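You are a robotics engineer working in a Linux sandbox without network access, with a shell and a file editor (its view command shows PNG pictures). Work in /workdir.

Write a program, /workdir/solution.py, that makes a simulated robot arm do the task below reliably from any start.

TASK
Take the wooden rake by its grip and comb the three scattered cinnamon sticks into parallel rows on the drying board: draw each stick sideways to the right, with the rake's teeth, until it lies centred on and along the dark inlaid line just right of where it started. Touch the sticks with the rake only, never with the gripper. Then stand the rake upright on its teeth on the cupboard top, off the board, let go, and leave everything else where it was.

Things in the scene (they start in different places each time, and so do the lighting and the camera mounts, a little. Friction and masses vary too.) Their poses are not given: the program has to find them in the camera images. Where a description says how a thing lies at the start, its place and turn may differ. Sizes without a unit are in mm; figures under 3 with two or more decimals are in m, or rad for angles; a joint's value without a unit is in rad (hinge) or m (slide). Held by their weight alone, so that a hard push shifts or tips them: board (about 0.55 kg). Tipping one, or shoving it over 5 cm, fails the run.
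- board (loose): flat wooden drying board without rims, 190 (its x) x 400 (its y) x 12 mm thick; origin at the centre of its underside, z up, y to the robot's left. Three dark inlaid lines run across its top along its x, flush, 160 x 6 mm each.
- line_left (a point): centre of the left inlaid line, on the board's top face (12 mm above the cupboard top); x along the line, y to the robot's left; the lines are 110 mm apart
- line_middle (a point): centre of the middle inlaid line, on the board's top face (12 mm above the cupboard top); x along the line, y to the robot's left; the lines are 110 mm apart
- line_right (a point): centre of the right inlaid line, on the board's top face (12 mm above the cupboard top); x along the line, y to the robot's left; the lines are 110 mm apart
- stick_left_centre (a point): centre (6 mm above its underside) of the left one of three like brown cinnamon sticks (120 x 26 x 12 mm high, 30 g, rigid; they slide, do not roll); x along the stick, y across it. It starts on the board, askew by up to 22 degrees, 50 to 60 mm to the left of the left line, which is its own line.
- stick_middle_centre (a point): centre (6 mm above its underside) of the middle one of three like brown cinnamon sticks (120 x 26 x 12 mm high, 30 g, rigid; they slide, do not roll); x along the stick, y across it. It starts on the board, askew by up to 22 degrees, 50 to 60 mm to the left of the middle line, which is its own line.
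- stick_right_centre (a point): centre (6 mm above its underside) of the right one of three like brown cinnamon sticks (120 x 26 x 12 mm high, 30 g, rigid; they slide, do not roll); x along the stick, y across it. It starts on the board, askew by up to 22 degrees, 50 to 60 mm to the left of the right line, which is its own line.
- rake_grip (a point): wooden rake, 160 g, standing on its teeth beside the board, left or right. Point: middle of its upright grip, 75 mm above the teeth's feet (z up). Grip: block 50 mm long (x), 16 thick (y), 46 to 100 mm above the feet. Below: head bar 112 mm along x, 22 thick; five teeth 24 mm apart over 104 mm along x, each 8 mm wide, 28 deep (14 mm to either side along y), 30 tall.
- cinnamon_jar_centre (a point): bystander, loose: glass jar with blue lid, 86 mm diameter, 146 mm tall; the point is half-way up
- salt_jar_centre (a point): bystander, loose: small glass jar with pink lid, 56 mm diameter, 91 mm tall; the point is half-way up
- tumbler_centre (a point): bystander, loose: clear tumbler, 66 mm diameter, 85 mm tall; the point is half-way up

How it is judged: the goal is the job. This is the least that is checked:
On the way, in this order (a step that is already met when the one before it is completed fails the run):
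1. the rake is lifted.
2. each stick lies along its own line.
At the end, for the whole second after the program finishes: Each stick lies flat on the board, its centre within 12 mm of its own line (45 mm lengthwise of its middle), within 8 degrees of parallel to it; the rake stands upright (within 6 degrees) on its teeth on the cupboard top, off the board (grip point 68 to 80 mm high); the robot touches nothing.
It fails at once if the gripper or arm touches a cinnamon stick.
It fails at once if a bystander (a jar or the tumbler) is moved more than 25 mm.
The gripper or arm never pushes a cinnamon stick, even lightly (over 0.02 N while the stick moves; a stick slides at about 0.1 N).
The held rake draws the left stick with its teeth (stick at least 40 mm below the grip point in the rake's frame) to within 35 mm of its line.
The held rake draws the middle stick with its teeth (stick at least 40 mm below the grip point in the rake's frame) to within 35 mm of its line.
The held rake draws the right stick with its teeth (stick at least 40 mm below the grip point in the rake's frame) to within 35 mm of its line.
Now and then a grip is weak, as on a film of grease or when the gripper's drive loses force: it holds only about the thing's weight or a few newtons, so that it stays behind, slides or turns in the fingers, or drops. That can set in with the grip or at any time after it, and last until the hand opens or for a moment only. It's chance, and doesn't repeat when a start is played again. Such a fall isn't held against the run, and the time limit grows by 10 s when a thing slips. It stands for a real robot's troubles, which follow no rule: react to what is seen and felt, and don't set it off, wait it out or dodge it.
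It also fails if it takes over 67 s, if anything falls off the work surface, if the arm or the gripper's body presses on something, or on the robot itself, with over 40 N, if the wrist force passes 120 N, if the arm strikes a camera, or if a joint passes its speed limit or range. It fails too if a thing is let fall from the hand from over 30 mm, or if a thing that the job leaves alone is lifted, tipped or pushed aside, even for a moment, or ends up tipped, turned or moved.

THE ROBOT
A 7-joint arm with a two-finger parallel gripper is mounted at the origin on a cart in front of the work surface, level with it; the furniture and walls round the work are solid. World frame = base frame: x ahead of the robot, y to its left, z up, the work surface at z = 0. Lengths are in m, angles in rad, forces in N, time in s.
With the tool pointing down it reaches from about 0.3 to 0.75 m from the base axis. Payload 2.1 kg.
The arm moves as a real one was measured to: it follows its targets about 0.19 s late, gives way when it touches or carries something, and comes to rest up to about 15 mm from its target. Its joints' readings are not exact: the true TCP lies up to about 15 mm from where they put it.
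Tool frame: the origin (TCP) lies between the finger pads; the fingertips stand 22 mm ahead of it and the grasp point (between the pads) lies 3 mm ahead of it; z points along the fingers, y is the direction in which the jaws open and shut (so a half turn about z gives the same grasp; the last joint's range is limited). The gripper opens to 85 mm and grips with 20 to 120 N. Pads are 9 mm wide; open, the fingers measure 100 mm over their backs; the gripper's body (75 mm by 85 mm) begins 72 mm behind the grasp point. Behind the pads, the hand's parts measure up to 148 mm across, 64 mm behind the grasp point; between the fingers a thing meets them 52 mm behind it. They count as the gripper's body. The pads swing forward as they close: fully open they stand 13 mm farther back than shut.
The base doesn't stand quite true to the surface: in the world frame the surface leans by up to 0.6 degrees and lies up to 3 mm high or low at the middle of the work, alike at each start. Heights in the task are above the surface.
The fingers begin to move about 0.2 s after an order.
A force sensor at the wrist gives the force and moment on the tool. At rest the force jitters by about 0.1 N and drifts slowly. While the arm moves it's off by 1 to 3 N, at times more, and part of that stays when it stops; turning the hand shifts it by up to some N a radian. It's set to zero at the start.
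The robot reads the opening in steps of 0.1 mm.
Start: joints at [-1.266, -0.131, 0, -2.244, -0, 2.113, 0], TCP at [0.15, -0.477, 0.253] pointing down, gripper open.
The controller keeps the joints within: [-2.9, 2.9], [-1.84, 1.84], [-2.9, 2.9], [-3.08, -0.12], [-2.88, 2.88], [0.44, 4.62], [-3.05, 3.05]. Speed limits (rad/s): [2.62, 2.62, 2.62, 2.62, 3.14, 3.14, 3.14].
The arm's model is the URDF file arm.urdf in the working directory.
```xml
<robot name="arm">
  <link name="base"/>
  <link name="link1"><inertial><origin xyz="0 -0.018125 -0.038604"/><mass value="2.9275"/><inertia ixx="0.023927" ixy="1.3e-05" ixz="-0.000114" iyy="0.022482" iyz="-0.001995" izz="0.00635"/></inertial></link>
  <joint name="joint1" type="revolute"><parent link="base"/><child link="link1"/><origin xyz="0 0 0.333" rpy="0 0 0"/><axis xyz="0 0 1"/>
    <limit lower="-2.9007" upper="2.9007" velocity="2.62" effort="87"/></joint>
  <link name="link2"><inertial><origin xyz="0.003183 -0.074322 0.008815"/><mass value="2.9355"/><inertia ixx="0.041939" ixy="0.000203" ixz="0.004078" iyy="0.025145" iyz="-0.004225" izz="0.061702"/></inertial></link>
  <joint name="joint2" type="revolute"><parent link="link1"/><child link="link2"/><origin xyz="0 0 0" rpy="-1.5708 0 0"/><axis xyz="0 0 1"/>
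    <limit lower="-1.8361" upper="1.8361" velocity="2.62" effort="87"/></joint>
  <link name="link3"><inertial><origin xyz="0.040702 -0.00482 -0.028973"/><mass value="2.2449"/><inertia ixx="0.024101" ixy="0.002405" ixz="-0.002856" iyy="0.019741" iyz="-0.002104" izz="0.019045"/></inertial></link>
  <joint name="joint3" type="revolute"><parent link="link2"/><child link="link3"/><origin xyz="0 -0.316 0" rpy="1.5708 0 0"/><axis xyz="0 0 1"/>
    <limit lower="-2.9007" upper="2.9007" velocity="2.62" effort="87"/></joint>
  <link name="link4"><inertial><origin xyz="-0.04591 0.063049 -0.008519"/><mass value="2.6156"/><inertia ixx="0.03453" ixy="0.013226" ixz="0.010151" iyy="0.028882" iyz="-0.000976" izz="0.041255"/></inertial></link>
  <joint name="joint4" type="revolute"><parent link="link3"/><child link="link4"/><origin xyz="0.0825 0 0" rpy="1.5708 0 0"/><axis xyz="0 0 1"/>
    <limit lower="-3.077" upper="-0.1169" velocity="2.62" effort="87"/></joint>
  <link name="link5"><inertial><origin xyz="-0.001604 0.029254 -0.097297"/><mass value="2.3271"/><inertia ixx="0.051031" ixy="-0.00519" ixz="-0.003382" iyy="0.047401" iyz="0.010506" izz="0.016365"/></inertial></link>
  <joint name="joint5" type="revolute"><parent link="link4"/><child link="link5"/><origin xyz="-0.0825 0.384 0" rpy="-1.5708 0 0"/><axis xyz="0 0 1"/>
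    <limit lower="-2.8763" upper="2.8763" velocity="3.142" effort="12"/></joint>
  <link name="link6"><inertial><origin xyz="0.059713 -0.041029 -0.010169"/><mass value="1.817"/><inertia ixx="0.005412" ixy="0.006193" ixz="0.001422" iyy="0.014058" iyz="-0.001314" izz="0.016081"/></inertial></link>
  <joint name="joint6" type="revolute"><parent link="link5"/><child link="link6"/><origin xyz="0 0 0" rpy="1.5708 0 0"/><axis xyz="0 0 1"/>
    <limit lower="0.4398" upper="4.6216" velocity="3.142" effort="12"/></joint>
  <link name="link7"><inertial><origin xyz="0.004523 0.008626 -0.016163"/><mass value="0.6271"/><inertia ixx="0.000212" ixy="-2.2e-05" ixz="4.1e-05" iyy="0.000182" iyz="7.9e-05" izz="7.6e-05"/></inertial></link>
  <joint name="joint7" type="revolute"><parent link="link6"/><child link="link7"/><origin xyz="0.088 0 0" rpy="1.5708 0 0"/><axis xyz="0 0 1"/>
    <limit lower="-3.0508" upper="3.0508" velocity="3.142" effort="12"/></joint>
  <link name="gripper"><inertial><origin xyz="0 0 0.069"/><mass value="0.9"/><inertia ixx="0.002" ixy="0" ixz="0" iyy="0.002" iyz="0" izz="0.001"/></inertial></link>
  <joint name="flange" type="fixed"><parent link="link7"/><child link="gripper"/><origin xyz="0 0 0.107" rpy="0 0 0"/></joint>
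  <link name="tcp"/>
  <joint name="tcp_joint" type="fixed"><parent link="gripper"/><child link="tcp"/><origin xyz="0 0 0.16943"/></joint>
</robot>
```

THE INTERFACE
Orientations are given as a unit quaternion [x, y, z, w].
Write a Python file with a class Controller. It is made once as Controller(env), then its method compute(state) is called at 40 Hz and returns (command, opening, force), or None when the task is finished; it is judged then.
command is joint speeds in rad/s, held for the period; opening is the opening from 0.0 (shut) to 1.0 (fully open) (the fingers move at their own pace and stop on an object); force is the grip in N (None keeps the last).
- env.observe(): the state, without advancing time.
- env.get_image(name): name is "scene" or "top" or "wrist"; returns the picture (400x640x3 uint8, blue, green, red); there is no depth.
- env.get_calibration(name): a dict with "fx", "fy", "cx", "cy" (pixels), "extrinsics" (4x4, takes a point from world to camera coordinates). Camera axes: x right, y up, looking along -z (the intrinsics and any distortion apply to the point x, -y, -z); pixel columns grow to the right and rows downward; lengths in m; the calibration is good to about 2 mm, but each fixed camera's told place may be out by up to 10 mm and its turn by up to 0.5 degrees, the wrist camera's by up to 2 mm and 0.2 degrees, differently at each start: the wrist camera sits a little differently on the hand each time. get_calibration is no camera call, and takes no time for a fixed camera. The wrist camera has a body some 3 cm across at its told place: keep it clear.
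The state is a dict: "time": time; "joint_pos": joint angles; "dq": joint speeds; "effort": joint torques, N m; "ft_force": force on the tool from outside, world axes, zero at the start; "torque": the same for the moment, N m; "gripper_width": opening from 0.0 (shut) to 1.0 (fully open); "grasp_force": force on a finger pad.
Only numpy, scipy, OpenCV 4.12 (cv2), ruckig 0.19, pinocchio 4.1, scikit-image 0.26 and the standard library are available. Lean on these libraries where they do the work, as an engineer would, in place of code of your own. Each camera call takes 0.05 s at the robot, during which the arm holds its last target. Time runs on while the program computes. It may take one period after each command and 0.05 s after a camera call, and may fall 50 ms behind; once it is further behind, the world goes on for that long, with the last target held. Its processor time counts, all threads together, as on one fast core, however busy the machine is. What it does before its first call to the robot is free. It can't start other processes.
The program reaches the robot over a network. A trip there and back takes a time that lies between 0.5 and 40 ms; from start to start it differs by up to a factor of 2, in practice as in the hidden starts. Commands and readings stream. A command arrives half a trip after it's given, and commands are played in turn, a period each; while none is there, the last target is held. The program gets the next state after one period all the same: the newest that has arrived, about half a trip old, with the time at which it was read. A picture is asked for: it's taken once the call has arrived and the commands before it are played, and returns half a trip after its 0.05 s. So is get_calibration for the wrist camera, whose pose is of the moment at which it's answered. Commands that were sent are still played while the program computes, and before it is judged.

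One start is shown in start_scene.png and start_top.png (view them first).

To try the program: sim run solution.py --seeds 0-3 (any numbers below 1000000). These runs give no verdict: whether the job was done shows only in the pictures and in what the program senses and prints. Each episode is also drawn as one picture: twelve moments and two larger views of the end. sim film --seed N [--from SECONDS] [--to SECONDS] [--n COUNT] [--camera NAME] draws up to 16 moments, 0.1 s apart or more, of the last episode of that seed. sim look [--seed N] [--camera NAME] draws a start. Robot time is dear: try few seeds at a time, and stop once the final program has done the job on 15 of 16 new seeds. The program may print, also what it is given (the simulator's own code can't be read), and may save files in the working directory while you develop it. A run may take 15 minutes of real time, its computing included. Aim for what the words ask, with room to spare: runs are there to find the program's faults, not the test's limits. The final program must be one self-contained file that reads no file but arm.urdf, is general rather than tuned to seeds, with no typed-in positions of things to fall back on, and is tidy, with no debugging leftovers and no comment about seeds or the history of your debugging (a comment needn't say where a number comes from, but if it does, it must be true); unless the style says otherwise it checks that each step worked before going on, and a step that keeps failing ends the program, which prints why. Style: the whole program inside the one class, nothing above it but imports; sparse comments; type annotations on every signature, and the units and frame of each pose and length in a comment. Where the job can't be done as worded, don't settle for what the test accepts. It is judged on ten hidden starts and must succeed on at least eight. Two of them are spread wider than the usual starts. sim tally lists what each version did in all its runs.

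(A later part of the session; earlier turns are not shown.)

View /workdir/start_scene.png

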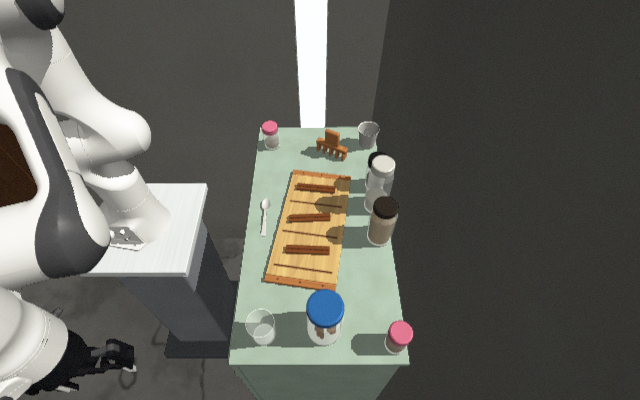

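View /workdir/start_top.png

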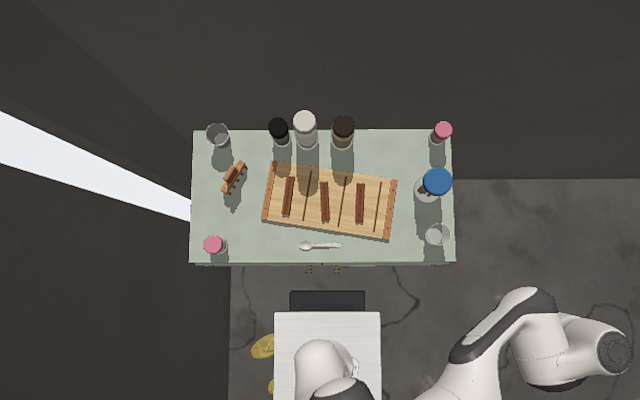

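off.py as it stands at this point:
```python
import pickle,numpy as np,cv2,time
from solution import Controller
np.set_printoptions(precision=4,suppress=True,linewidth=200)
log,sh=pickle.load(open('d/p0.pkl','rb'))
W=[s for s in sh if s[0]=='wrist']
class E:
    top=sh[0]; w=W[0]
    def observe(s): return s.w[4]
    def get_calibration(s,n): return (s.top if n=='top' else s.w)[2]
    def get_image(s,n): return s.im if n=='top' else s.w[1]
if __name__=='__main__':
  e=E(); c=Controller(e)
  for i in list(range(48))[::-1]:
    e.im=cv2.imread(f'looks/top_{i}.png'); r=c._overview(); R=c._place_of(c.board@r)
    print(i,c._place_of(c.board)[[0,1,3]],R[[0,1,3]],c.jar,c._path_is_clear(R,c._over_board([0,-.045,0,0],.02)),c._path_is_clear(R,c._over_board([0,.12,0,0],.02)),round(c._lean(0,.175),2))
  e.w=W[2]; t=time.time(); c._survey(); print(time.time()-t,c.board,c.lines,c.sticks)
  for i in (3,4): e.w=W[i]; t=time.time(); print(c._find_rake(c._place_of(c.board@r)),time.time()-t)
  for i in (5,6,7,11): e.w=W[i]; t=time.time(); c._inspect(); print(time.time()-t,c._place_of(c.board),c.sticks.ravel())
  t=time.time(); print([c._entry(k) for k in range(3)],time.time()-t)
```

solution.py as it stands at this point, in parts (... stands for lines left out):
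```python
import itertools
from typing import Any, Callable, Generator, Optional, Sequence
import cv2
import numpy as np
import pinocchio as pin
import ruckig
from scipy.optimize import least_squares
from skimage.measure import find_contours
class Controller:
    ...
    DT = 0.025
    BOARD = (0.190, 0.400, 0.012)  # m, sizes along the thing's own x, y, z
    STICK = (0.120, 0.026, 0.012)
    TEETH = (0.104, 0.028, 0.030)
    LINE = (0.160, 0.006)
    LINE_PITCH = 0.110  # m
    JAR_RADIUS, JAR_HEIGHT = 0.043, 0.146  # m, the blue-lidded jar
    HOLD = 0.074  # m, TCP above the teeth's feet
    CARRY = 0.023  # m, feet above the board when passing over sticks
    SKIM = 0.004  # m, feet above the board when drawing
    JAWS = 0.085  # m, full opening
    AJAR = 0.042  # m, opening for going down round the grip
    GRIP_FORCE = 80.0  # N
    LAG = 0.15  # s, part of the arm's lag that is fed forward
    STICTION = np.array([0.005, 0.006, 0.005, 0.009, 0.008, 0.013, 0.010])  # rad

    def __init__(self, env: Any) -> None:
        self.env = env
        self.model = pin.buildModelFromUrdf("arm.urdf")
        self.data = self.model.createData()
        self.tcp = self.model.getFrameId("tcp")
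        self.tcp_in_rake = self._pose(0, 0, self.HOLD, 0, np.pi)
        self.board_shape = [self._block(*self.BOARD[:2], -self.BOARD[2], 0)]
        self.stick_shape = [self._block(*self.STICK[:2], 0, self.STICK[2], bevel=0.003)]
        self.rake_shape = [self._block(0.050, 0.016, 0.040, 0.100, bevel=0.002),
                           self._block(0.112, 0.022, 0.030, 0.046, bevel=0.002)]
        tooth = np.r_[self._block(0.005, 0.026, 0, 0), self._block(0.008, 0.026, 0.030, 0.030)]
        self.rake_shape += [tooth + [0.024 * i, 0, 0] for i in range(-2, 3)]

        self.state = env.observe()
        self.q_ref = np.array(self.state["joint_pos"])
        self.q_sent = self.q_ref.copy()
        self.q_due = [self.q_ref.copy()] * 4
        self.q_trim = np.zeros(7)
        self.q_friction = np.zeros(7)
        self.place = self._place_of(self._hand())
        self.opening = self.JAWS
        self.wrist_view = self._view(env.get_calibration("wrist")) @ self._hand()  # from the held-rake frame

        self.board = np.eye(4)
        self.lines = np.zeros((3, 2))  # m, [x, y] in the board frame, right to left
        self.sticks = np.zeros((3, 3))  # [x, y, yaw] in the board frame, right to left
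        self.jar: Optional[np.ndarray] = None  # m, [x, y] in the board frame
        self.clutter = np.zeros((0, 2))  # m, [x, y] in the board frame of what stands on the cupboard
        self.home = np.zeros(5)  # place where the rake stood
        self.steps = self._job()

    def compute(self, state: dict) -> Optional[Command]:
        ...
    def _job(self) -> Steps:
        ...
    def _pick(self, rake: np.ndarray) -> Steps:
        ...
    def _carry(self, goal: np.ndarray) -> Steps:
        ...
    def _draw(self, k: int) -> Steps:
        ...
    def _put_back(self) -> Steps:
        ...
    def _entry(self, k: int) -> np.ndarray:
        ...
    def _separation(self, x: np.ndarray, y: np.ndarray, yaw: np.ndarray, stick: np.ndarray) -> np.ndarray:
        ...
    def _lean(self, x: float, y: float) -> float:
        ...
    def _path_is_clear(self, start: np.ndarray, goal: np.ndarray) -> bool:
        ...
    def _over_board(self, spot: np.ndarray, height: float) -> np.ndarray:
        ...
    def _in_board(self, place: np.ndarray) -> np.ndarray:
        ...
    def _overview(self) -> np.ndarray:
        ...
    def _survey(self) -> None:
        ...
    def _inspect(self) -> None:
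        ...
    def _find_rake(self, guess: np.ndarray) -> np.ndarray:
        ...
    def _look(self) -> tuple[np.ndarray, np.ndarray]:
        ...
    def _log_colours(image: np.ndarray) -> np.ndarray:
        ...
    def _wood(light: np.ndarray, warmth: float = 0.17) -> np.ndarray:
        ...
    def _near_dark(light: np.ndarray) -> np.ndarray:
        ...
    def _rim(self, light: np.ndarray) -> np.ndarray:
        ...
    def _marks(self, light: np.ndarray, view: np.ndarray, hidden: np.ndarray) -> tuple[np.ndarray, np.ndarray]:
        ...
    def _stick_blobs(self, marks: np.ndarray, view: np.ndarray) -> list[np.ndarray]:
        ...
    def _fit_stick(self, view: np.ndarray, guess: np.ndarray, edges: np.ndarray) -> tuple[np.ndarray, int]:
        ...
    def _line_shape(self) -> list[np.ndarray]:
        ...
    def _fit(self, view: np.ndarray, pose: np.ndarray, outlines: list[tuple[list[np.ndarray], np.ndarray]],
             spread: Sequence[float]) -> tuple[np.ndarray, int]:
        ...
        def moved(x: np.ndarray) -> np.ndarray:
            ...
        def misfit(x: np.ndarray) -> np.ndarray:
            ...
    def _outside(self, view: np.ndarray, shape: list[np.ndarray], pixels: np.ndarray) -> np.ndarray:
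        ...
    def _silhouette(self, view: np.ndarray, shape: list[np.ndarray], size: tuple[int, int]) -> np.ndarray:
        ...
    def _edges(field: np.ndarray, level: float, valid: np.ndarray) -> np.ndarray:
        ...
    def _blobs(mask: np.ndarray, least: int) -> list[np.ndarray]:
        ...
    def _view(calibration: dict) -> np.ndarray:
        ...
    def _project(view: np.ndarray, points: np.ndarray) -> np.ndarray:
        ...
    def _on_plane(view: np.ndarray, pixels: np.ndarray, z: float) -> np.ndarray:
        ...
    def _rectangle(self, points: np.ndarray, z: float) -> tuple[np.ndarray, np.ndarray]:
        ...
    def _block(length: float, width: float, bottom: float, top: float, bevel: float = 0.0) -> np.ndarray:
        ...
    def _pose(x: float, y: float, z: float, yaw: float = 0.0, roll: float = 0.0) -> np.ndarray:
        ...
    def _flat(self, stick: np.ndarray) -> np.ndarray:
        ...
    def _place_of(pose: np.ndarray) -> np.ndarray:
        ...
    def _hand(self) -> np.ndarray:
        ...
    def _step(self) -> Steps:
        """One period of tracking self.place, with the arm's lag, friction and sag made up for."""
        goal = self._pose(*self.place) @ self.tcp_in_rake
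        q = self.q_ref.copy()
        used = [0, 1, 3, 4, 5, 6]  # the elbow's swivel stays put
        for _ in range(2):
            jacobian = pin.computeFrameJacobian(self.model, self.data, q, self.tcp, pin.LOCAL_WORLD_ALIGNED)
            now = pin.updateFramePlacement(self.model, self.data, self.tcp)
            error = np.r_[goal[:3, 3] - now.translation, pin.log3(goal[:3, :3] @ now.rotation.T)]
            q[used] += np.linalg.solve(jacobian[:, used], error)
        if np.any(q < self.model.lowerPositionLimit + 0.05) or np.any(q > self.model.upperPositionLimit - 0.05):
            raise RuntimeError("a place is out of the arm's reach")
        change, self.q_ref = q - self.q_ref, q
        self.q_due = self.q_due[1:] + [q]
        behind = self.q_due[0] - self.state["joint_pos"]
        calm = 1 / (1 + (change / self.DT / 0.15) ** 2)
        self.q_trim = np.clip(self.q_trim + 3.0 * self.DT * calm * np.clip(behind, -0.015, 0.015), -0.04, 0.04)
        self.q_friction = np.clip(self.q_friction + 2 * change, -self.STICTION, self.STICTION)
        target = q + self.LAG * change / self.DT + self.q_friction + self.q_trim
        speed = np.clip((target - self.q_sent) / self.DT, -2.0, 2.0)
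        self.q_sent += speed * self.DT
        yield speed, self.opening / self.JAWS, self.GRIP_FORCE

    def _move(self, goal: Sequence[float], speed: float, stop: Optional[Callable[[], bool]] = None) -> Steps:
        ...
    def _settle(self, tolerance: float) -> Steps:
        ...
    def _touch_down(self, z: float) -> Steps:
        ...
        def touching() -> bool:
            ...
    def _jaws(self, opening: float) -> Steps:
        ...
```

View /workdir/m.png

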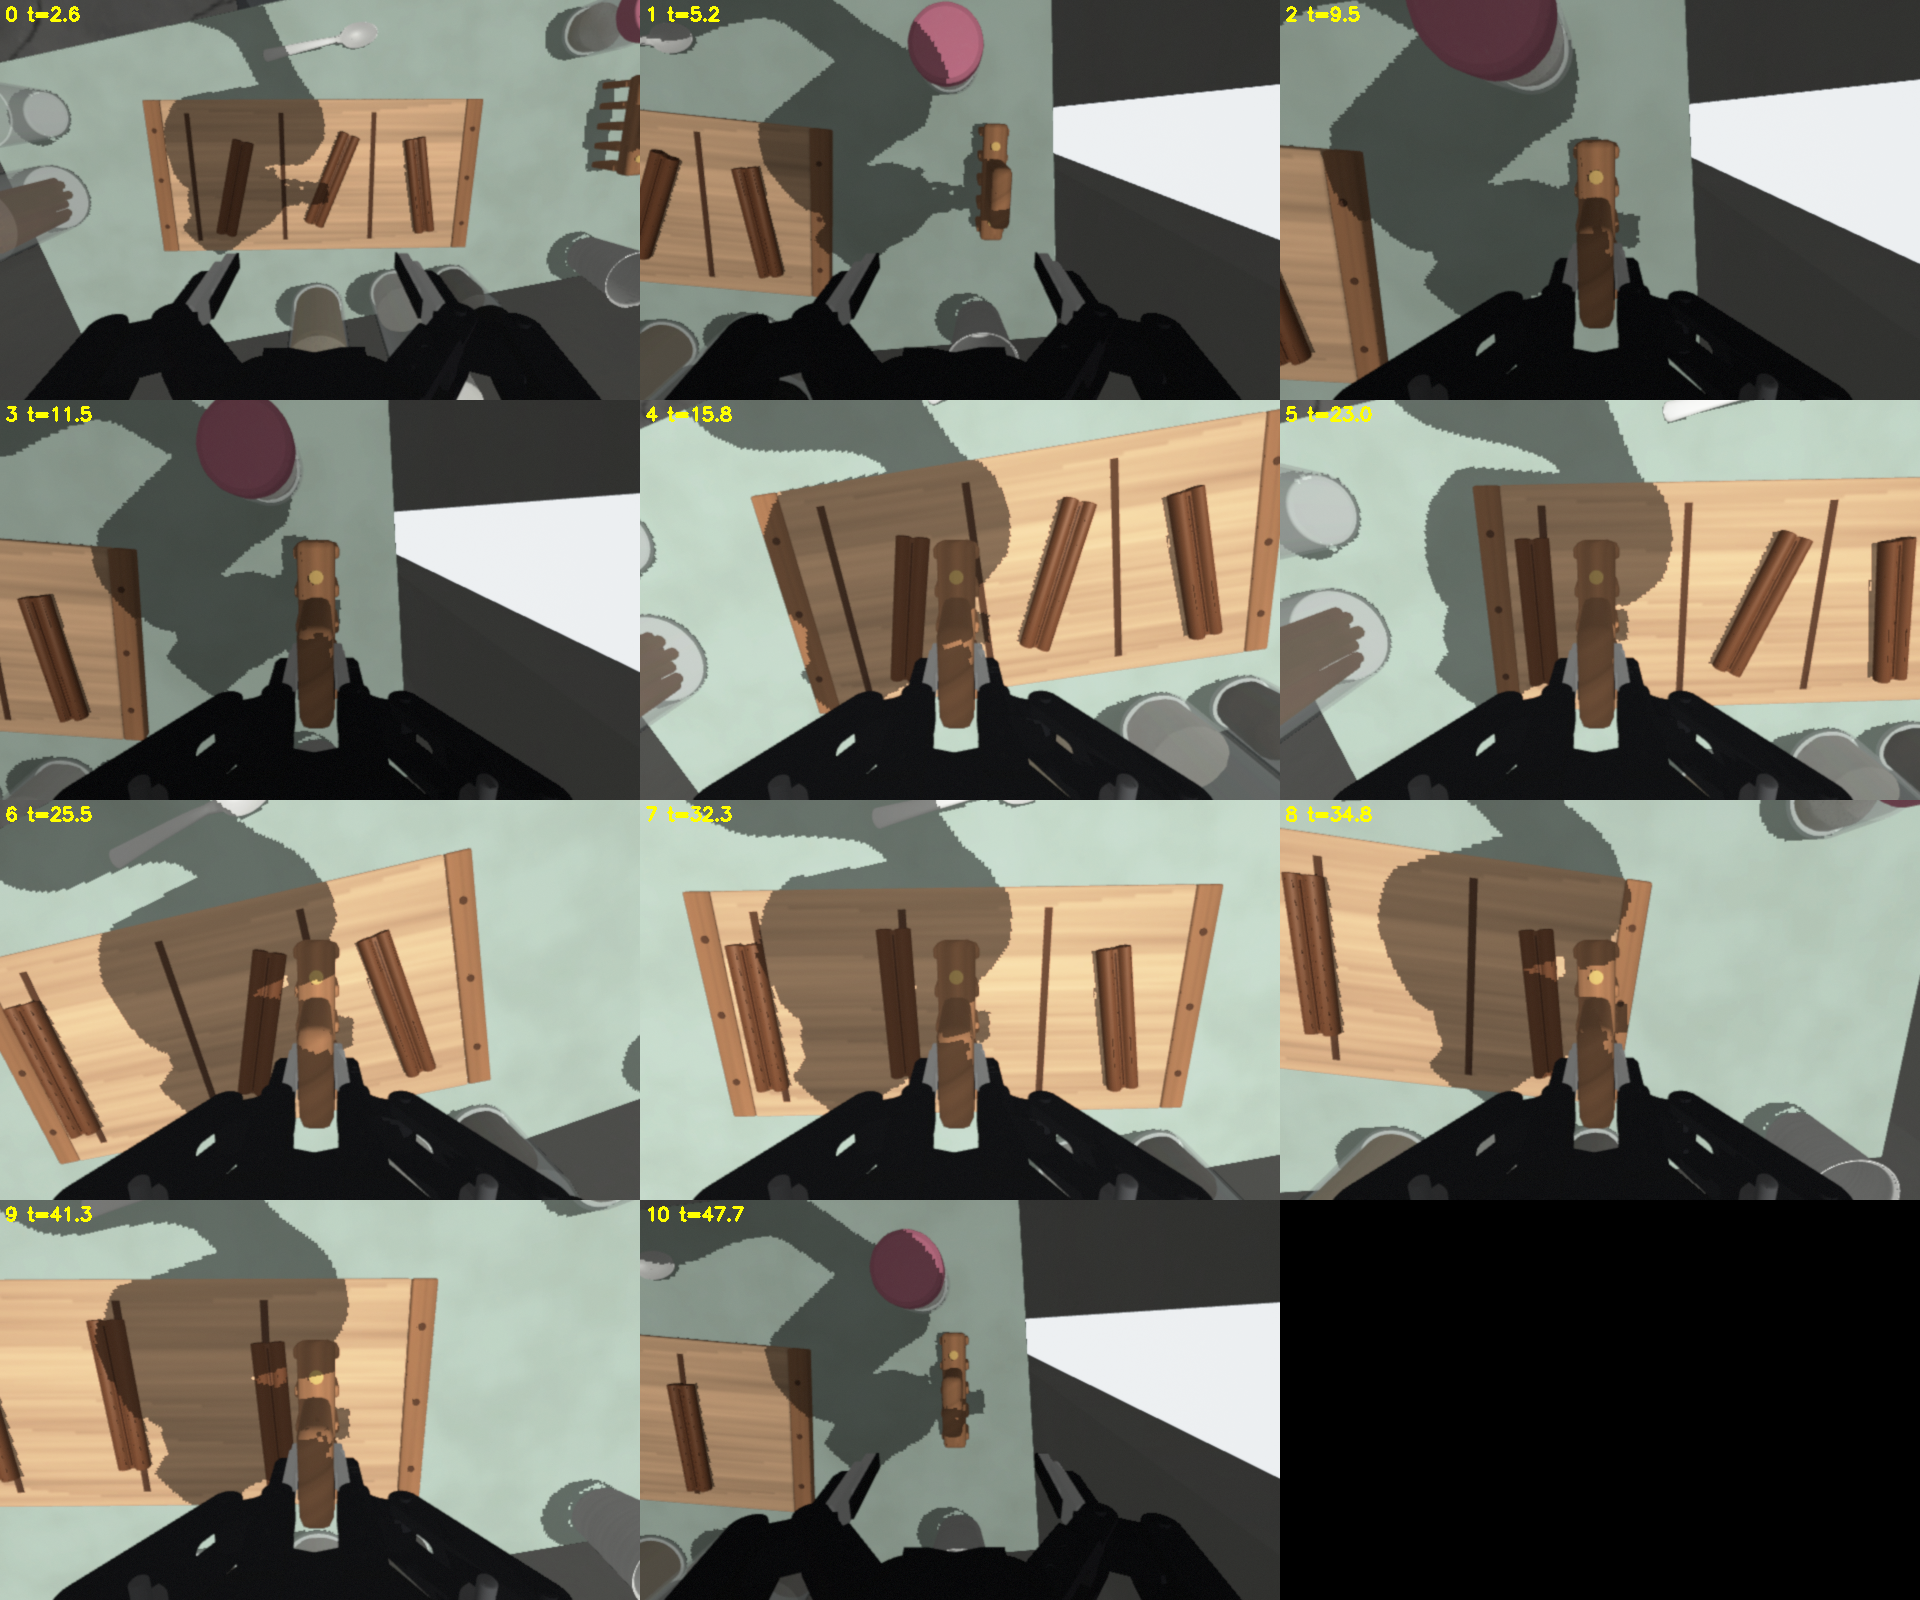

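```bash
cd /workdir; cat > idn.py <<'E'
import pickle,numpy as np,pinocchio as pin
np.set_printoptions(precision=2,suppress=True,linewidth=200)
m=pin.buildModelFromUrdf('arm.urdf'); d=m.createData(); f=m.getFrameId('tcp')
def load(n):
    D=pickle.load(open(n,'rb'))
    if isinstance(D,tuple): L=[(s,q) for s,q,p in D[0]]
    else: L=[(l[0],l[3]) for l in D['log']]
    g=lambda k:np.array([s[k] for s,_ in L])
    return g('time'),g('joint_pos'),g('dq'),g('effort'),np.array([q for _,q in L])
if __name__=='__main__':
  for n in ['d/p0.pkl','d/r17161034134.pkl','d/r17157576696.pkl']:
    t,q,dq,tau,qs=load(n); print(n,np.unique(np.diff(t).round(3),return_counts=True))
    G=np.array([pin.computeGeneralizedGravity(m,d,x).copy() for x in q]); u=tau-G
    for j in range(7):
      best=[]
      for dl in np.arange(0,.2,.0125):
        e=np.array([np.interp(t-dl,t,qs[:,k]) for k in range(7)]).T-q
        A=np.c_[e[:,j],dq[:,j],np.ones(len(t))]; x,*_=np.linalg.lstsq(A,u[:,j],rcond=None)
        A2=np.c_[e,dq,np.ones(len(t))]; x2,*_=np.linalg.lstsq(A2,u[:,j],rcond=None)
        best.append((np.std(A@x-u[:,j]),dl,x,np.std(A2@x2-u[:,j])))
      b=min(best,key=lambda b:b[0]); print(j,round(u[:,j].std(),3),round(b[0],3),round(b[1],3),b[2],round(min(x[3] for x in best),3))
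  t,q,dq,tau,qs=load('d/r17161034134.pkl'); G=np.array([pin.computeGeneralizedGravity(m,d,x).copy() for x in q])
  for i in np.flatnonzero((t>6.9)&(t<8.6))[::2]: print(round(t[i],3),((qs[i]-q[-1])*1000)[[1,3,5]].round(),((q[i]-q[-1])*1000)[[1,3,5]].round(),dq[i][[1,3,5]],(tau-G)[i][[1,3,5]])
E
python idn.py
```

```text
d/p0.pkl (array([0.03, 0.25, 0.32]), array([824,  10,   1]))
0 1.004 0.418 0.038 [51.79 -9.78 -0.04] 0.132
1 0.976 0.443 0.088 [47.53 -9.01  0.24] 0.151
2 0.883 0.758 0.0 [38.48 44.15  0.09] 0.126
3 0.77 0.443 0.1 [32.   -5.32 -0.34] 0.125
4 0.166 0.155 0.188 [1027.23   -1.2    -0.03] 0.036
5 0.492 0.179 0.188 [28.83 -2.   -0.11] 0.035
6 0.311 0.097 0.162 [20.79 -1.85 -0.03] 0.019
d/r17161034134.pkl (array([0.03, 0.12, 0.12, 0.17, 0.17, 0.18]), array([1841,    4,    2,    2,    2,    1]))
0 1.069 0.553 0.062 [ 69.16 -12.8    0.01] 0.138
1 1.433 0.833 0.1 [ 64.97 -12.22   0.05] 0.332
2 0.989 0.72 0.15 [28.13 20.52  0.05] 0.12
3 1.039 0.77 0.138 [41.83 -6.4   0.02] 0.27
4 0.291 0.138 0.1 [46.04  0.72  0.03] 0.034
5 0.65 0.268 0.188 [28.89 -1.43 -0.06] 0.084
6 0.285 0.089 0.162 [19.5  -1.49 -0.08] 0.02
d/r17157576696.pkl (array([0.03, 0.11, 0.12, 0.12, 0.17, 0.17]), array([1732,    1,    3,    3,    2,    2]))
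0 1.033 0.561 0.062 [ 63.91 -11.53  -0.18] 0.154
1 1.445 0.87 0.112 [ 72.48 -13.43   0.21] 0.343
2 0.95 0.762 0.0 [24.35 15.38 -0.16] 0.141
3 0.968 0.792 0.1 [30.2  -4.85 -0.11] 0.286
4 0.523 0.137 0.175 [43.12 -1.14  0.02] 0.038
5 0.672 0.255 0.188 [29.65 -1.69 -0.07] 0.093
6 0.287 0.119 0.15 [16.69 -0.98  0.03] 0.021
6.925 [ 28. -73. 113.] [ 67. -33. 129.] [-0.04 -0.03 -0.02] [-1.32 -1.55 -0.97]
6.975 [ 28. -76. 116.] [ 65. -35. 128.] [-0.04 -0.04 -0.01] [-1.32 -1.55 -0.97]
7.025 [ 32. -82. 125.] [ 63. -36. 127.] [-0.04 -0.04 -0.  ] [-1.24 -1.56 -1.  ]
7.075 [ 40. -91. 139.] [ 61. -38. 127.] [-0.04 -0.04  0.  ] [-1.1  -1.61 -0.95]
7.125 [  52. -102.  156.] [ 59. -41. 127.] [-0.04 -0.05  0.  ] [-0.46 -2.02 -0.91]
7.175 [  65. -114.  174.] [ 58. -44. 127.] [-0.02 -0.07  0.  ] [ 0.6  -2.69 -0.72]
7.225 [  77. -120.  190.] [ 57. -48. 127.] [ 0.  -0.1  0. ] [ 1.95 -3.43 -0.41]
7.275 [  89. -122.  203.] [ 57. -55. 127.] [ 0.   -0.17  0.  ] [ 3.4  -3.6   0.09]
7.325 [  99. -124.  215.] [ 58. -65. 128.] [ 0.03 -0.23  0.06] [ 4.24 -3.48  0.5 ]
7.375 [ 110. -124.  228.] [ 61. -77. 135.] [ 0.08 -0.25  0.2 ] [ 3.72 -2.58  0.63]
7.425 [ 121. -124.  240.] [ 66. -89. 147.] [ 0.14 -0.23  0.28] [ 2.78 -1.82  0.64]
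7.475 [ 132. -122.  252.] [ 74. -99. 162.] [ 0.18 -0.18  0.32] [ 1.98 -1.41  0.58]
7.525 [ 141. -121.  261.] [  84. -107.  178.] [ 0.21 -0.12  0.31] [ 1.29 -1.12  0.58]
7.575 [ 146. -118.  265.] [  95. -112.  193.] [ 0.23 -0.07  0.3 ] [ 0.87 -1.02  0.57]
7.625 [ 146. -116.  265.] [ 107. -114.  207.] [ 0.23 -0.03  0.27] [ 0.57 -1.05  0.56]
7.675 [ 144. -113.  262.] [ 118. -115.  220.] [0.22 0.   0.24] [ 0.07 -0.88  0.56]
7.725 [ 142. -110.  260.] [ 128. -115.  231.] [0.18 0.   0.21] [-0.54 -0.25  0.48]
7.775 [ 142. -108.  259.] [ 136. -115.  240.] [0.13 0.   0.14] [-1.33  0.48  0.54]
7.825 [ 144. -105.  261.] [ 140. -114.  245.] [-0.02  0.03 -0.01] [ 0.45 -0.29  0.49]
7.875 [ 146. -103.  263.] [ 140. -112.  245.] [ 0.    0.04 -0.  ] [ 0.41 -0.38  0.42]
7.925 [ 148. -101.  265.] [ 140. -110.  245.] [ 0.    0.03 -0.  ] [ 0.26 -0.14  0.49]
7.975 [150. -99. 268.] [ 140. -109.  245.] [ 0.    0.03 -0.  ] [ 0.42 -0.08  0.57]
8.025 [153. -96. 270.] [ 140. -108.  245.] [0.   0.02 0.01] [ 0.62 -0.09  0.59]
8.075 [155. -94. 272.] [ 140. -107.  246.] [0.   0.02 0.02] [ 0.85 -0.06  0.62]
8.125 [157. -92. 274.] [ 140. -106.  247.] [0.   0.01 0.03] [ 1.03 -0.06  0.6 ]
8.175 [159. -90. 277.] [ 140. -105.  249.] [-0.    0.01  0.04] [ 1.22 -0.01  0.57]
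8.225 [162. -87. 278.] [ 140. -105.  251.] [0.01 0.01 0.04] [ 1.36 -0.03  0.59]
8.275 [164. -85. 280.] [ 140. -104.  253.] [0.01 0.02 0.04] [ 1.43 -0.    0.59]
8.325 [166. -83. 281.] [ 141. -103.  255.] [0.02 0.02 0.04] [ 1.38 -0.02  0.62]
8.375 [168. -81. 282.] [ 143. -102.  257.] [0.03 0.03 0.04] [ 1.39 -0.02  0.59]
8.425 [170. -78. 283.] [ 144. -100.  259.] [0.04 0.04 0.04] [ 1.37 -0.01  0.6 ]
8.475 [172. -76. 283.] [146. -98. 261.] [0.04 0.04 0.03] [ 1.26 -0.    0.6 ]
8.525 [174. -74. 283.] [148. -96. 262.] [0.04 0.04 0.03] [1.26 0.01 0.59]
8.575 [175. -72. 283.] [151. -94. 264.] [0.05 0.04 0.02] [1.13 0.01 0.6 ]
```

```bash
cd /workdir; cat > idn2.py <<'E'
from idn import *
from scipy.optimize import least_squares
fl=m.getFrameId('gripper')
R=[]
for n in ['d/p0.pkl','d/r17161034134.pkl','d/r17157576696.pkl']:
    t,q,dq,tau,qs=load(n); G=np.array([pin.computeGeneralizedGravity(m,d,x).copy() for x in q])
    J=np.array([pin.computeFrameJacobian(m,d,x,fl,pin.LOCAL_WORLD_ALIGNED).copy() for x in q])
    gaps=t[1:][np.diff(t)>.04]; ok=np.ones(len(t),bool)
    for g in gaps: ok&=~((t>g-.35)&(t<g+.3))
    R.append((t,q,dq,tau-G,qs,J,ok))
def res(x,dl,tf):
    out=[]
    for k,(t,q,dq,u,qs,J,ok) in enumerate(R):
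        ts=np.arange(0,t[-1]+.1,.005); s=np.array([np.interp(ts,t,qs[:,j]) for j in range(7)]).T
        from scipy.signal import lfilter
        a=np.exp(-.005/max(x[21],1e-4)); s=lfilter([1-a],[1,-a],s-s[0],axis=0)+s[0]
        e=np.array([np.interp(t-x[18+k],ts,s[:,j]) for j in range(7)]).T-q
        w=np.einsum('nij,nj->ni',J,e)*np.repeat(x[14:16],3)-np.einsum('nij,nj->ni',J,dq)*np.repeat(x[16:18],3)
        r=(e*x[:7]-dq*x[7:14]+np.einsum('nij,ni->nj',J,w)-u)[ok]; out.append((r-np.median(r,0)).ravel())
    return np.concatenate(out)
x=np.r_[40,30,50,25,35,25,10,4,6,5,5,3,2,1,400,15,37,2,.06,.06,.06,.03]
r=least_squares(res,x,args=(0,0),loss='soft_l1',f_scale=.1,x_scale=x); np.set_printoptions(precision=3); print(r.x,r.fun.reshape(-1,7).std(0))
from scipy.signal import savgol_filter
for t,q,dq,u,qs,J,ok in R:
    a=np.gradient(dq,t,axis=0); N=np.array([pin.rnea(m,d,*z)-pin.computeGeneralizedGravity(m,d,z[0]).copy() for z in zip(q,dq,a)]) if 0 else np.array([pin.rnea(m,d,*z).copy()-pin.computeGeneralizedGravity(m,d,z[0]).copy() for z in zip(q,dq,a)])
    for j in range(7):
        k=ok&(abs(dq[:,j])>.015)
        if k.sum()<20: continue
        A=np.c_[a[:,j],dq[:,j],np.sign(dq[:,j]),np.ones(len(t))][k]; y=(u-N)[k,j]; c=np.linalg.lstsq(A,y,rcond=None)[0]; print(j,k.sum(),c,np.std(A@c-y).round(3))
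E
python idn2.py
```

```text
[ 39.731  29.167  50.323  24.91   34.699  24.685   9.482   5.725   7.316   5.631   5.445   3.911   1.933   1.22  400.862  15.546  35.834   1.979   0.125   0.125   0.126   0.007] [0.069 0.054 0.063 0.045 0.021 0.024 0.019]
0 280 [ 0.162  0.337  0.633 -0.114] 0.166
1 243 [ 0.123 -0.035  1.049 -0.271] 0.104
2 64 [ 0.103 -4.665  0.679 -0.122] 0.166
3 232 [ 0.144  0.035  0.868 -0.697] 0.054
5 103 [ 0.04  -0.01   0.281  0.281] 0.025
6 282 [ 0.04   0.038  0.345 -0.009] 0.025
0 763 [ 0.196  0.153  0.8   -0.065] 0.181
1 883 [ 0.008  0.362  1.114 -0.813] 0.581
2 434 [0.123 1.159 0.57  0.027] 0.192
3 996 [ 0.149  0.033  0.753 -0.287] 0.318
5 619 [ 0.048 -0.165  0.8   -0.123] 0.084
6 665 [ 0.038  0.003  0.348 -0.002] 0.02
0 681 [ 0.175  0.287  0.749 -0.166] 0.171
1 760 [-0.197  0.379  1.055 -0.707] 0.837
2 355 [ 0.122 -0.308  0.637 -0.107] 0.157
3 778 [ 0.126 -0.024  0.795 -0.31 ] 0.423
4 150 [0.011 0.399 0.843 0.139] 0.084
5 667 [ 0.051 -0.12   0.8   -0.156] 0.102
6 619 [ 0.04  -0.003  0.348 -0.003] 0.023
```

```bash
cd /workdir; python - <<'E'
s=open('solution.py').read()
a=s.index("    LAG = 0.15"); b=s.index("    def __init__")
s=s[:a]+'''    # The arm's servo, as fitted to logged motion: joint terms, then flange terms (shift, turn).
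    STIFFNESS = (np.array([40, 30, 50, 25, 35, 25, 10]), np.repeat([400, 15], 3))
    DAMPING = (np.array([5.7, 7.3, 5.6, 5.4, 3.9, 1.9, 1.2]), np.repeat([36, 2], 3))
    FRICTION = np.array([0.75, 1.05, 0.6, 0.8, 0.8, 0.8, 0.35])  # N m
    ROTORS = np.array([0.15, 0.12, 0.12, 0.14, 0.04, 0.045, 0.04])  # kg m^2
    DELAY = 5  # periods
    KI, KF, KE, V0, FE = 2.5, 0.9, 0.002, 0.01, 0.5

'''+s[b:]
s=s.replace("""        self.q_due = [self.q_ref.copy()] * 4
        self.q_trim = np.zeros(7)
        self.q_friction = np.zeros(7)
""","""        self.q_past = [self.q_ref.copy()] * (self.DELAY + 1)
        self.q_trim = np.zeros(7)
        self.load = 0.0  # N, weight in the hand
""")
s=s.replace("""        self.tcp_in_rake =""","""        self.flange = self.model.getFrameId("gripper")
        self.model.armature = self.ROTORS
        self.tcp_in_rake =""")
a=s.index("        change, self.q_ref = q"); b=s.index("        speed = np.clip((target")
s=s[:a]+'''        velocity = (q - self.q_ref) / self.DT
        acceleration = (q - 2 * self.q_ref + self.q_past[-2]) / self.DT ** 2
        self.q_ref, self.q_past = q, self.q_past[1:] + [q]
        behind = self.q_past[0] - self.state["joint_pos"]
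        self.q_trim = np.clip(self.q_trim + self.KI * self.DT * np.clip(behind, -0.01, 0.01), -0.04, 0.04)

        jacobian = pin.computeFrameJacobian(self.model, self.data, q, self.flange, pin.LOCAL_WORLD_ALIGNED)
        stiffness, damping = (np.diag(joints) + jacobian.T * flange @ jacobian for joints, flange in (self.STIFFNESS, self.DAMPING))
        heading = np.tanh(velocity / self.V0)
        heading += (1 - abs(heading)) * self.FE * np.tanh(behind / self.KE)
        torque = pin.crba(self.model, self.data, q) @ acceleration + damping @ velocity
        torque += self.KF * self.FRICTION * heading + jacobian[2] * self.load
        target = q + self.q_trim + np.linalg.solve(stiffness, torque)
'''+s[b:]
open('solution.py','w').write(s)
E
cat > plant.py <<'E'
import numpy as np,pinocchio as pin,sys,itertools
from solution import Controller
np.set_printoptions(precision=1,suppress=True,linewidth=200)
m=pin.buildModelFromUrdf('arm.urdf'); m.armature=Controller.ROTORS; d=m.createData(); fl=m.getFrameId('gripper')
class Plant:
    def __init__(s,fr=1,dl=.125):
        s.q=np.array([-1.266,-.131,0,-2.244,0,2.113,0]); s.v=np.zeros(7); s.t=0; s.T=[0]; s.Q=[s.q.copy()]; s.F=Controller.FRICTION*fr; s.dl=dl; s.f=np.zeros(7); s.load=0; s.rng=np.random.default_rng(0)
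    def observe(s): return dict(time=s.t,joint_pos=s.q+s.rng.normal(0,3e-5,7),dq=s.v+s.rng.normal(0,1e-3,7),ft_force=np.zeros(3),gripper_width=1,grasp_force=80)
    def get_calibration(s,n): return dict(fx=1,fy=1,cx=0,cy=0,extrinsics=np.eye(4))
    def step(s,v):
        s.T.append(s.t+1e-6); s.Q.append(s.Q[-1]+v*.025); T=np.array(s.T[-12:]); Q=np.array(s.Q[-12:]); h=.005
        J=pin.computeFrameJacobian(m,d,s.q,fl,pin.LOCAL_WORLD_ALIGNED); K,D=(np.diag(a)+J.T*b@J for a,b in (Controller.STIFFNESS,Controller.DAMPING))
        M=pin.crba(m,d,s.q); A=np.linalg.inv(M+h*D); c=pin.rnea(m,d,s.q,s.v,np.zeros(7)).copy()-pin.computeGeneralizedGravity(m,d,s.q)
        for i in range(5):
            qt=np.array([np.interp(s.t-s.dl-.005,T,Q[:,j]) for j in range(7)])
            u=K@(qt-s.q)-D@s.v-c+np.array([.1,.3,0,.3,0,.05,0])*min(1,s.t)-J[2]*s.load
            v=s.v+h*A@(u+s.f)
            for it in range(4):
                for j in range(7):
                    n=min(max(s.f[j]-v[j]/(h*A[j,j]),-s.F[j]),s.F[j]); v+=h*A[:,j]*(n-s.f[j]); s.f[j]=n
            s.v=v; s.q=s.q+h*v; s.t+=h
def test(par,fr=1,dl=.125,verbose=False,pause=0):
    C=type('C',(Controller,),par); p=Plant(fr,dl); c=C(p); res=[]
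    moves=[([.51,0,.18,-.2,0],.4,.01),([.53,.32,.11,-.1,0],.35,.01),([.525,.35,.065,-.1,0],.2,.003),([.525,.35,0,-.1,0],.12,.0015),([.525,.35,.06,-.1,0],.12,.005),([.525,.35,.035,-.1,0],.12,.004),([.51,-.08,.035,-.3,0],.15,.004),([.508,-.076,.035,-.3,0],.08,.0015),([.508,-.076,.016,-.3,0],.05,.0015),([.49,-.145,.016,-.2,0],.06,.001),([.493,-.13,.035,-.2,0],.1,.004),([.52,.04,.035,-.4,0],.15,.003)]
    for k,(g,v,tol) in enumerate(moves):
        if k==4: p.load=1.57; c.load=1.57
        a=c.place[:3].copy(); u=(g[:3]-a)/np.linalg.norm(g[:3]-a); off=over=0; ts=[]
        for gen in (c._move(g,v),c._settle(tol)):
            t0=p.t
            for i,cmd in enumerate(gen):
                p.step(cmd[0])
                if pause and k in(6,11) and i%pause==pause-1 and not ts:
                    for _ in range(4): p.step(cmd[0]*0)
                c.state=p.observe(); e=c._hand()[:3,3]-g[:3]; off=max(off,np.linalg.norm(e-u*(e@u))); over=max(over,e@u)
                if verbose==k+1: print(round(p.t,2),e*1000)
            ts.append(p.t-t0)
        res.append([off*1000,over*1000,np.linalg.norm(e)*1000,ts[1]*10])
    return np.array(res)
if __name__=='__main__':
    print(test({}).T); print(test({},pause=12).T)
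    for KI,KF,KE,FE in itertools.product([1,2.5],[.8,1],[.002],[0,.4,.8]):
        r=[test(dict(KI=KI,KF=KF,KE=KE,FE=FE),fr,dl)[2:] for fr,dl in((1,.125),(.8,.14),(1.2,.11))]; print(KI,KF,KE,FE,*[x.mean(0) for x in r],np.max(r,(0,1)))
E
time python plant.py
```

```text
[[2.4 1.6 2.  1.3 1.4 2.  3.7 1.6 1.3 1.8 5.5 3.3]
 [3.  2.6 1.7 2.3 3.  3.7 1.6 0.3 1.8 1.  1.3 1.4]
 [3.3 2.6 2.5 1.5 3.3 3.7 1.9 0.7 1.5 0.9 4.  2. ]
 [0.2 0.2 0.5 5.7 0.2 0.5 0.3 0.8 7.3 9.5 1.8 0.2]]
[[ 2.4  1.6  2.   1.3  1.4  2.   3.7  0.9  1.3  2.2  3.7  2.8]
 [ 3.   2.6  1.7  2.3  3.   3.7  0.   0.   1.7  1.4  1.8  0.1]
 [ 3.3  2.6  2.5  1.5  3.3  3.7  1.2  1.4  1.4  0.9  3.7  1.1]
 [ 0.2  0.2  0.5  5.7  0.2  0.5  8.   6.5  6.3 10.   0.5  9.7]]
1 0.8 0.002 0 [2.4 1.3 1.9 2.5] [1.9 2.2 2.3 3.4] [2.9 0.1 2.3 2.3] [ 5.2  3.9  5.1 10. ]
1 0.8 0.002 0.4 [2.2 1.2 1.9 2.4] [1.7 2.3 2.2 2.9] [2.9 0.1 2.2 2.2] [ 5.3  4.   4.9 10. ]
1 0.8 0.002 0.8 [2.  1.  1.7 1.4] [1.7 2.2 2.1 1.7] [2.8 0.1 2.  1.8] [5.4 4.  4.  9.8]
1 1 0.002 0 [1.4 1.9 2.  2.3] [3.  2.9 2.8 5.1] [2.2 0.7 1.3 1.5] [ 5.8  4.6  4.5 10. ]
1 1 0.002 0.4 [1.3 1.8 1.9 2.3] [2.6 3.  2.6 3.3] [2.  0.6 1.4 1.3] [ 4.9  4.5  4.2 10. ]
1 1 0.002 0.8 [1.3 1.7 1.7 1.5] [1.9 2.9 2.  2. ] [1.8 0.4 1.3 0.3] [5.  4.4 3.8 9.5]
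2.5 0.8 0.002 0 [3.7 1.6 2.6 4.9] [2.9 3.1 2.7 4.3] [4.6 0.7 2.5 4. ] [ 7.6  6.   5.  10. ]
2.5 0.8 0.002 0.4 [3.  1.5 2.3 3.4] [2.6 3.1 2.7 3.4] [3.9 0.5 2.2 2.6] [ 6.   5.   4.7 10. ]
2.5 0.8 0.002 0.8 [2.3 1.9 2.1 2.9] [2.2 3.1 2.5 2.5] [3.3 0.5 1.9 1. ] [ 4.8  4.7  4.7 10. ]
2.5 1 0.002 0 [2.5 2.2 2.3 3.5] [4.  3.6 2.7 5.5] [3.2 0.8 2.2 3.2] [ 7.1  7.4  6.1 10. ]
2.5 1 0.002 0.4 [2.3 2.1 2.2 2.8] [2.5 3.8 2.4 4.6] [2.7 0.8 2.  2.3] [ 6.3  6.6  4.8 10. ]
2.5 1 0.002 0.8 [1.8 2.2 2.2 1. ] [1.7 3.5 1.5 3.4] [2.  0.8 1.4 1.3] [4.8 5.3 4.5 9.8]

real	0m47.072s
user	0m47.359s
sys	0m0.272s
```

```bash
cd /workdir; cat > rk.py <<'E'
import pickle,numpy as np,cv2,pinocchio as pin
from off import *
from scipy.optimize import least_squares
e=E(); c=Controller(e); V=[]
def add(im,view,g,tilt):
    light=c._log_colours(im); best=[]
    for b in c._blobs(c._wood(light,.25),1500):
        p,s=c._rectangle(c._on_plane(view,b,.06),0.005); best.append((np.linalg.norm(p[:2,3]-g),p,b))
    _,p,b=min(best,key=lambda x:x[0]); near=np.zeros((400,640),np.uint8); near[b[:,1],b[:,0]]=1
    ed=c._edges(light[...,2]-light[...,0],.25,(cv2.dilate(near,np.ones((5,5)))>0)&~c._near_dark(light))
    p[:3,:3]=pin.exp3(np.cross([0,0,1],tilt))@p[:3,:3]
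    p,n=c._fit(view,p,[(c.rake_shape,ed)],[.01,.01,.01,0,0,.1]); V.append((im,view,p,ed)); print(c._place_of(p),n,len(ed))
for i in (3,4): add(W[i][1],c._view(W[i][2]),[.52,.35],[-.0087,.0227,1])
for f,g,t in (('d/r17161034134.pkl',[.52,.35],[-.0087,.0227,1]),('d/r17157576696.pkl',[.55,-.28],[-.014,.016,1])):
    D=pickle.load(open(f,'rb')); S=[s for s in D['shots'] if s[0]=='wrist']
    for i in (1,-1): c.state=S[i][2]; add(S[i][1],D['wv']@np.linalg.inv(c._hand()),g,t)
out=[]
for im,view,p,ed in V:
    big=cv2.resize(im,None,fx=6,fy=6,interpolation=cv2.INTER_CUBIC)
    for P in c.rake_shape: cv2.polylines(big,[cv2.convexHull((c._project(view@p,P)*6+2.5).astype(np.int32))],True,(255,0,0))
    for q in ed: cv2.circle(big,(q*6+2.5).astype(int),1,(0,0,255))
    u=(ed.mean(0)*6).astype(int); out.append(big[u[1]-450:u[1]+450,u[0]-160:u[0]+160])
cv2.imwrite('m.png',np.hstack(out))
E
python rk.py
```

View /workdir/m.png

```text
[ 0.5265  0.3492  0.0072 -0.1168  0.    ] 139 140
[ 0.5241  0.3518  0.0068 -0.1103  0.    ] 180 186
[ 0.5252  0.3499  0.0043 -0.1151  0.    ] 168 177
[ 0.5171  0.3403  0.0015 -0.1004  0.    ] 165 165
[ 0.5587 -0.2817  0.0048 -0.1851  0.    ] 151 166
[ 0.5503 -0.2852  0.0006 -0.1922  0.    ] 163 163
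```

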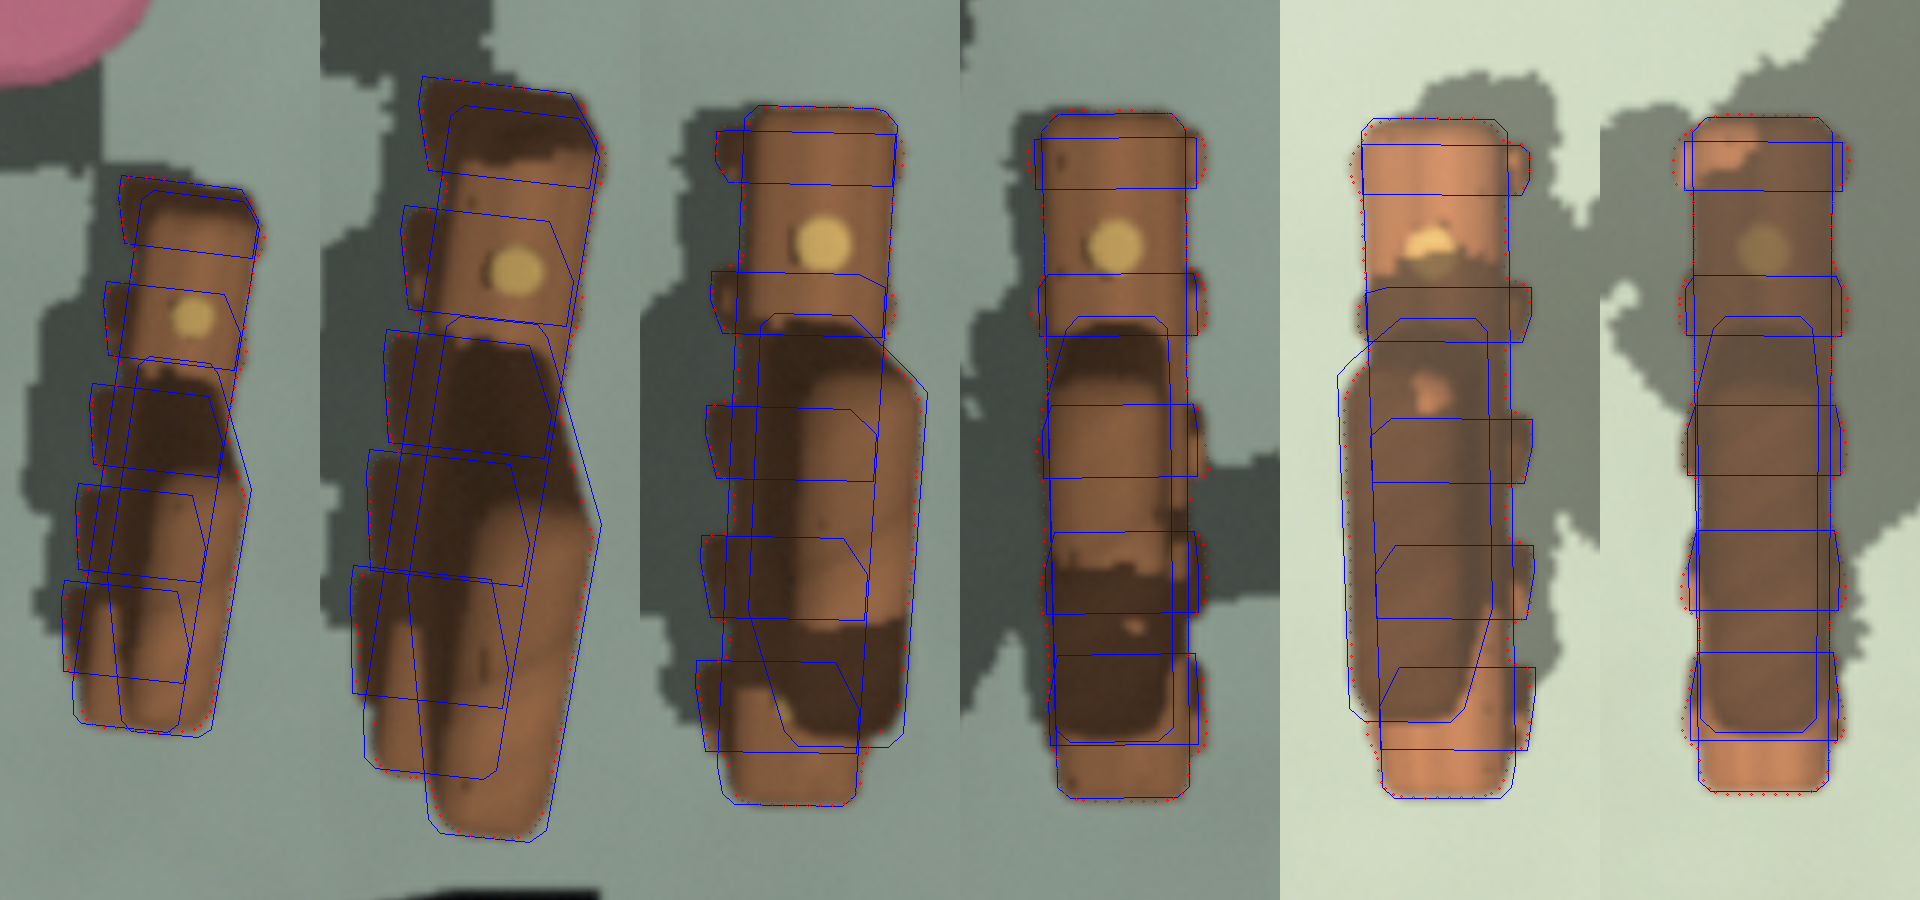

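```bash
cd /workdir; cat > rk2.py <<'E'
from rk import *
def shape(s):
    tooth=np.r_[c._block(s[2],s[3],0,0),c._block(.008,s[4],.03,.03)]
    return [c._block(.05,.016,.036,.1,s[0]),c._block(.112,.022,.03,.046,s[1])]+[tooth+[.024*i,0,0] for i in range(-2,3)]
def r(x):
    S=shape(x[:5]/1000); o=[]
    for k,(im,view,p,ed) in enumerate(V):
        y=x[5+5*k:10+5*k]; o.append(c._outside(view@p@c._pose(*(y[:3]/1000),y[3]/50),S,ed)-y[4])
    return np.concatenate(o)
x=least_squares(r,np.r_[3,2,5,26,28,np.zeros(30)],loss='soft_l1',f_scale=.4,diff_step=1e-3 if 0 else None).x
print(x[:5],np.std(r(x)))
for k,v in enumerate(V): y=x[5+5*k:10+5*k]; print(c._place_of(v[2]@c._pose(*(y[:3]/1000),y[3]/50)),y[4])
E
python rk2.py
```

```text
[ 0.5265  0.3492  0.0072 -0.1168  0.    ] 139 140
[ 0.5241  0.3518  0.0068 -0.1103  0.    ] 180 186
[ 0.5252  0.3499  0.0043 -0.1151  0.    ] 168 177
[ 0.5171  0.3403  0.0015 -0.1004  0.    ] 165 165
[ 0.5587 -0.2817  0.0048 -0.1851  0.    ] 151 166
[ 0.5503 -0.2852  0.0006 -0.1922  0.    ] 163 163
[ 4.6057  2.5989  7.6232 26.3721 28.0847] 0.3830059646970831
[ 0.527   0.3496  0.0088 -0.1114  0.    ] -0.49113497596566835
[ 0.524   0.352   0.0101 -0.1101  0.    ] -0.7227687503962682
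[ 0.5248  0.3502  0.0063 -0.1087  0.    ] -0.4367519532258558
[ 0.5165  0.3406  0.0052 -0.0997  0.    ] -0.0825675954350598
[ 0.5585 -0.2819  0.0064 -0.1893  0.    ] -0.4382727925444451
[ 0.5497 -0.285   0.0043 -0.1911  0.    ] -0.2674866933507462
```

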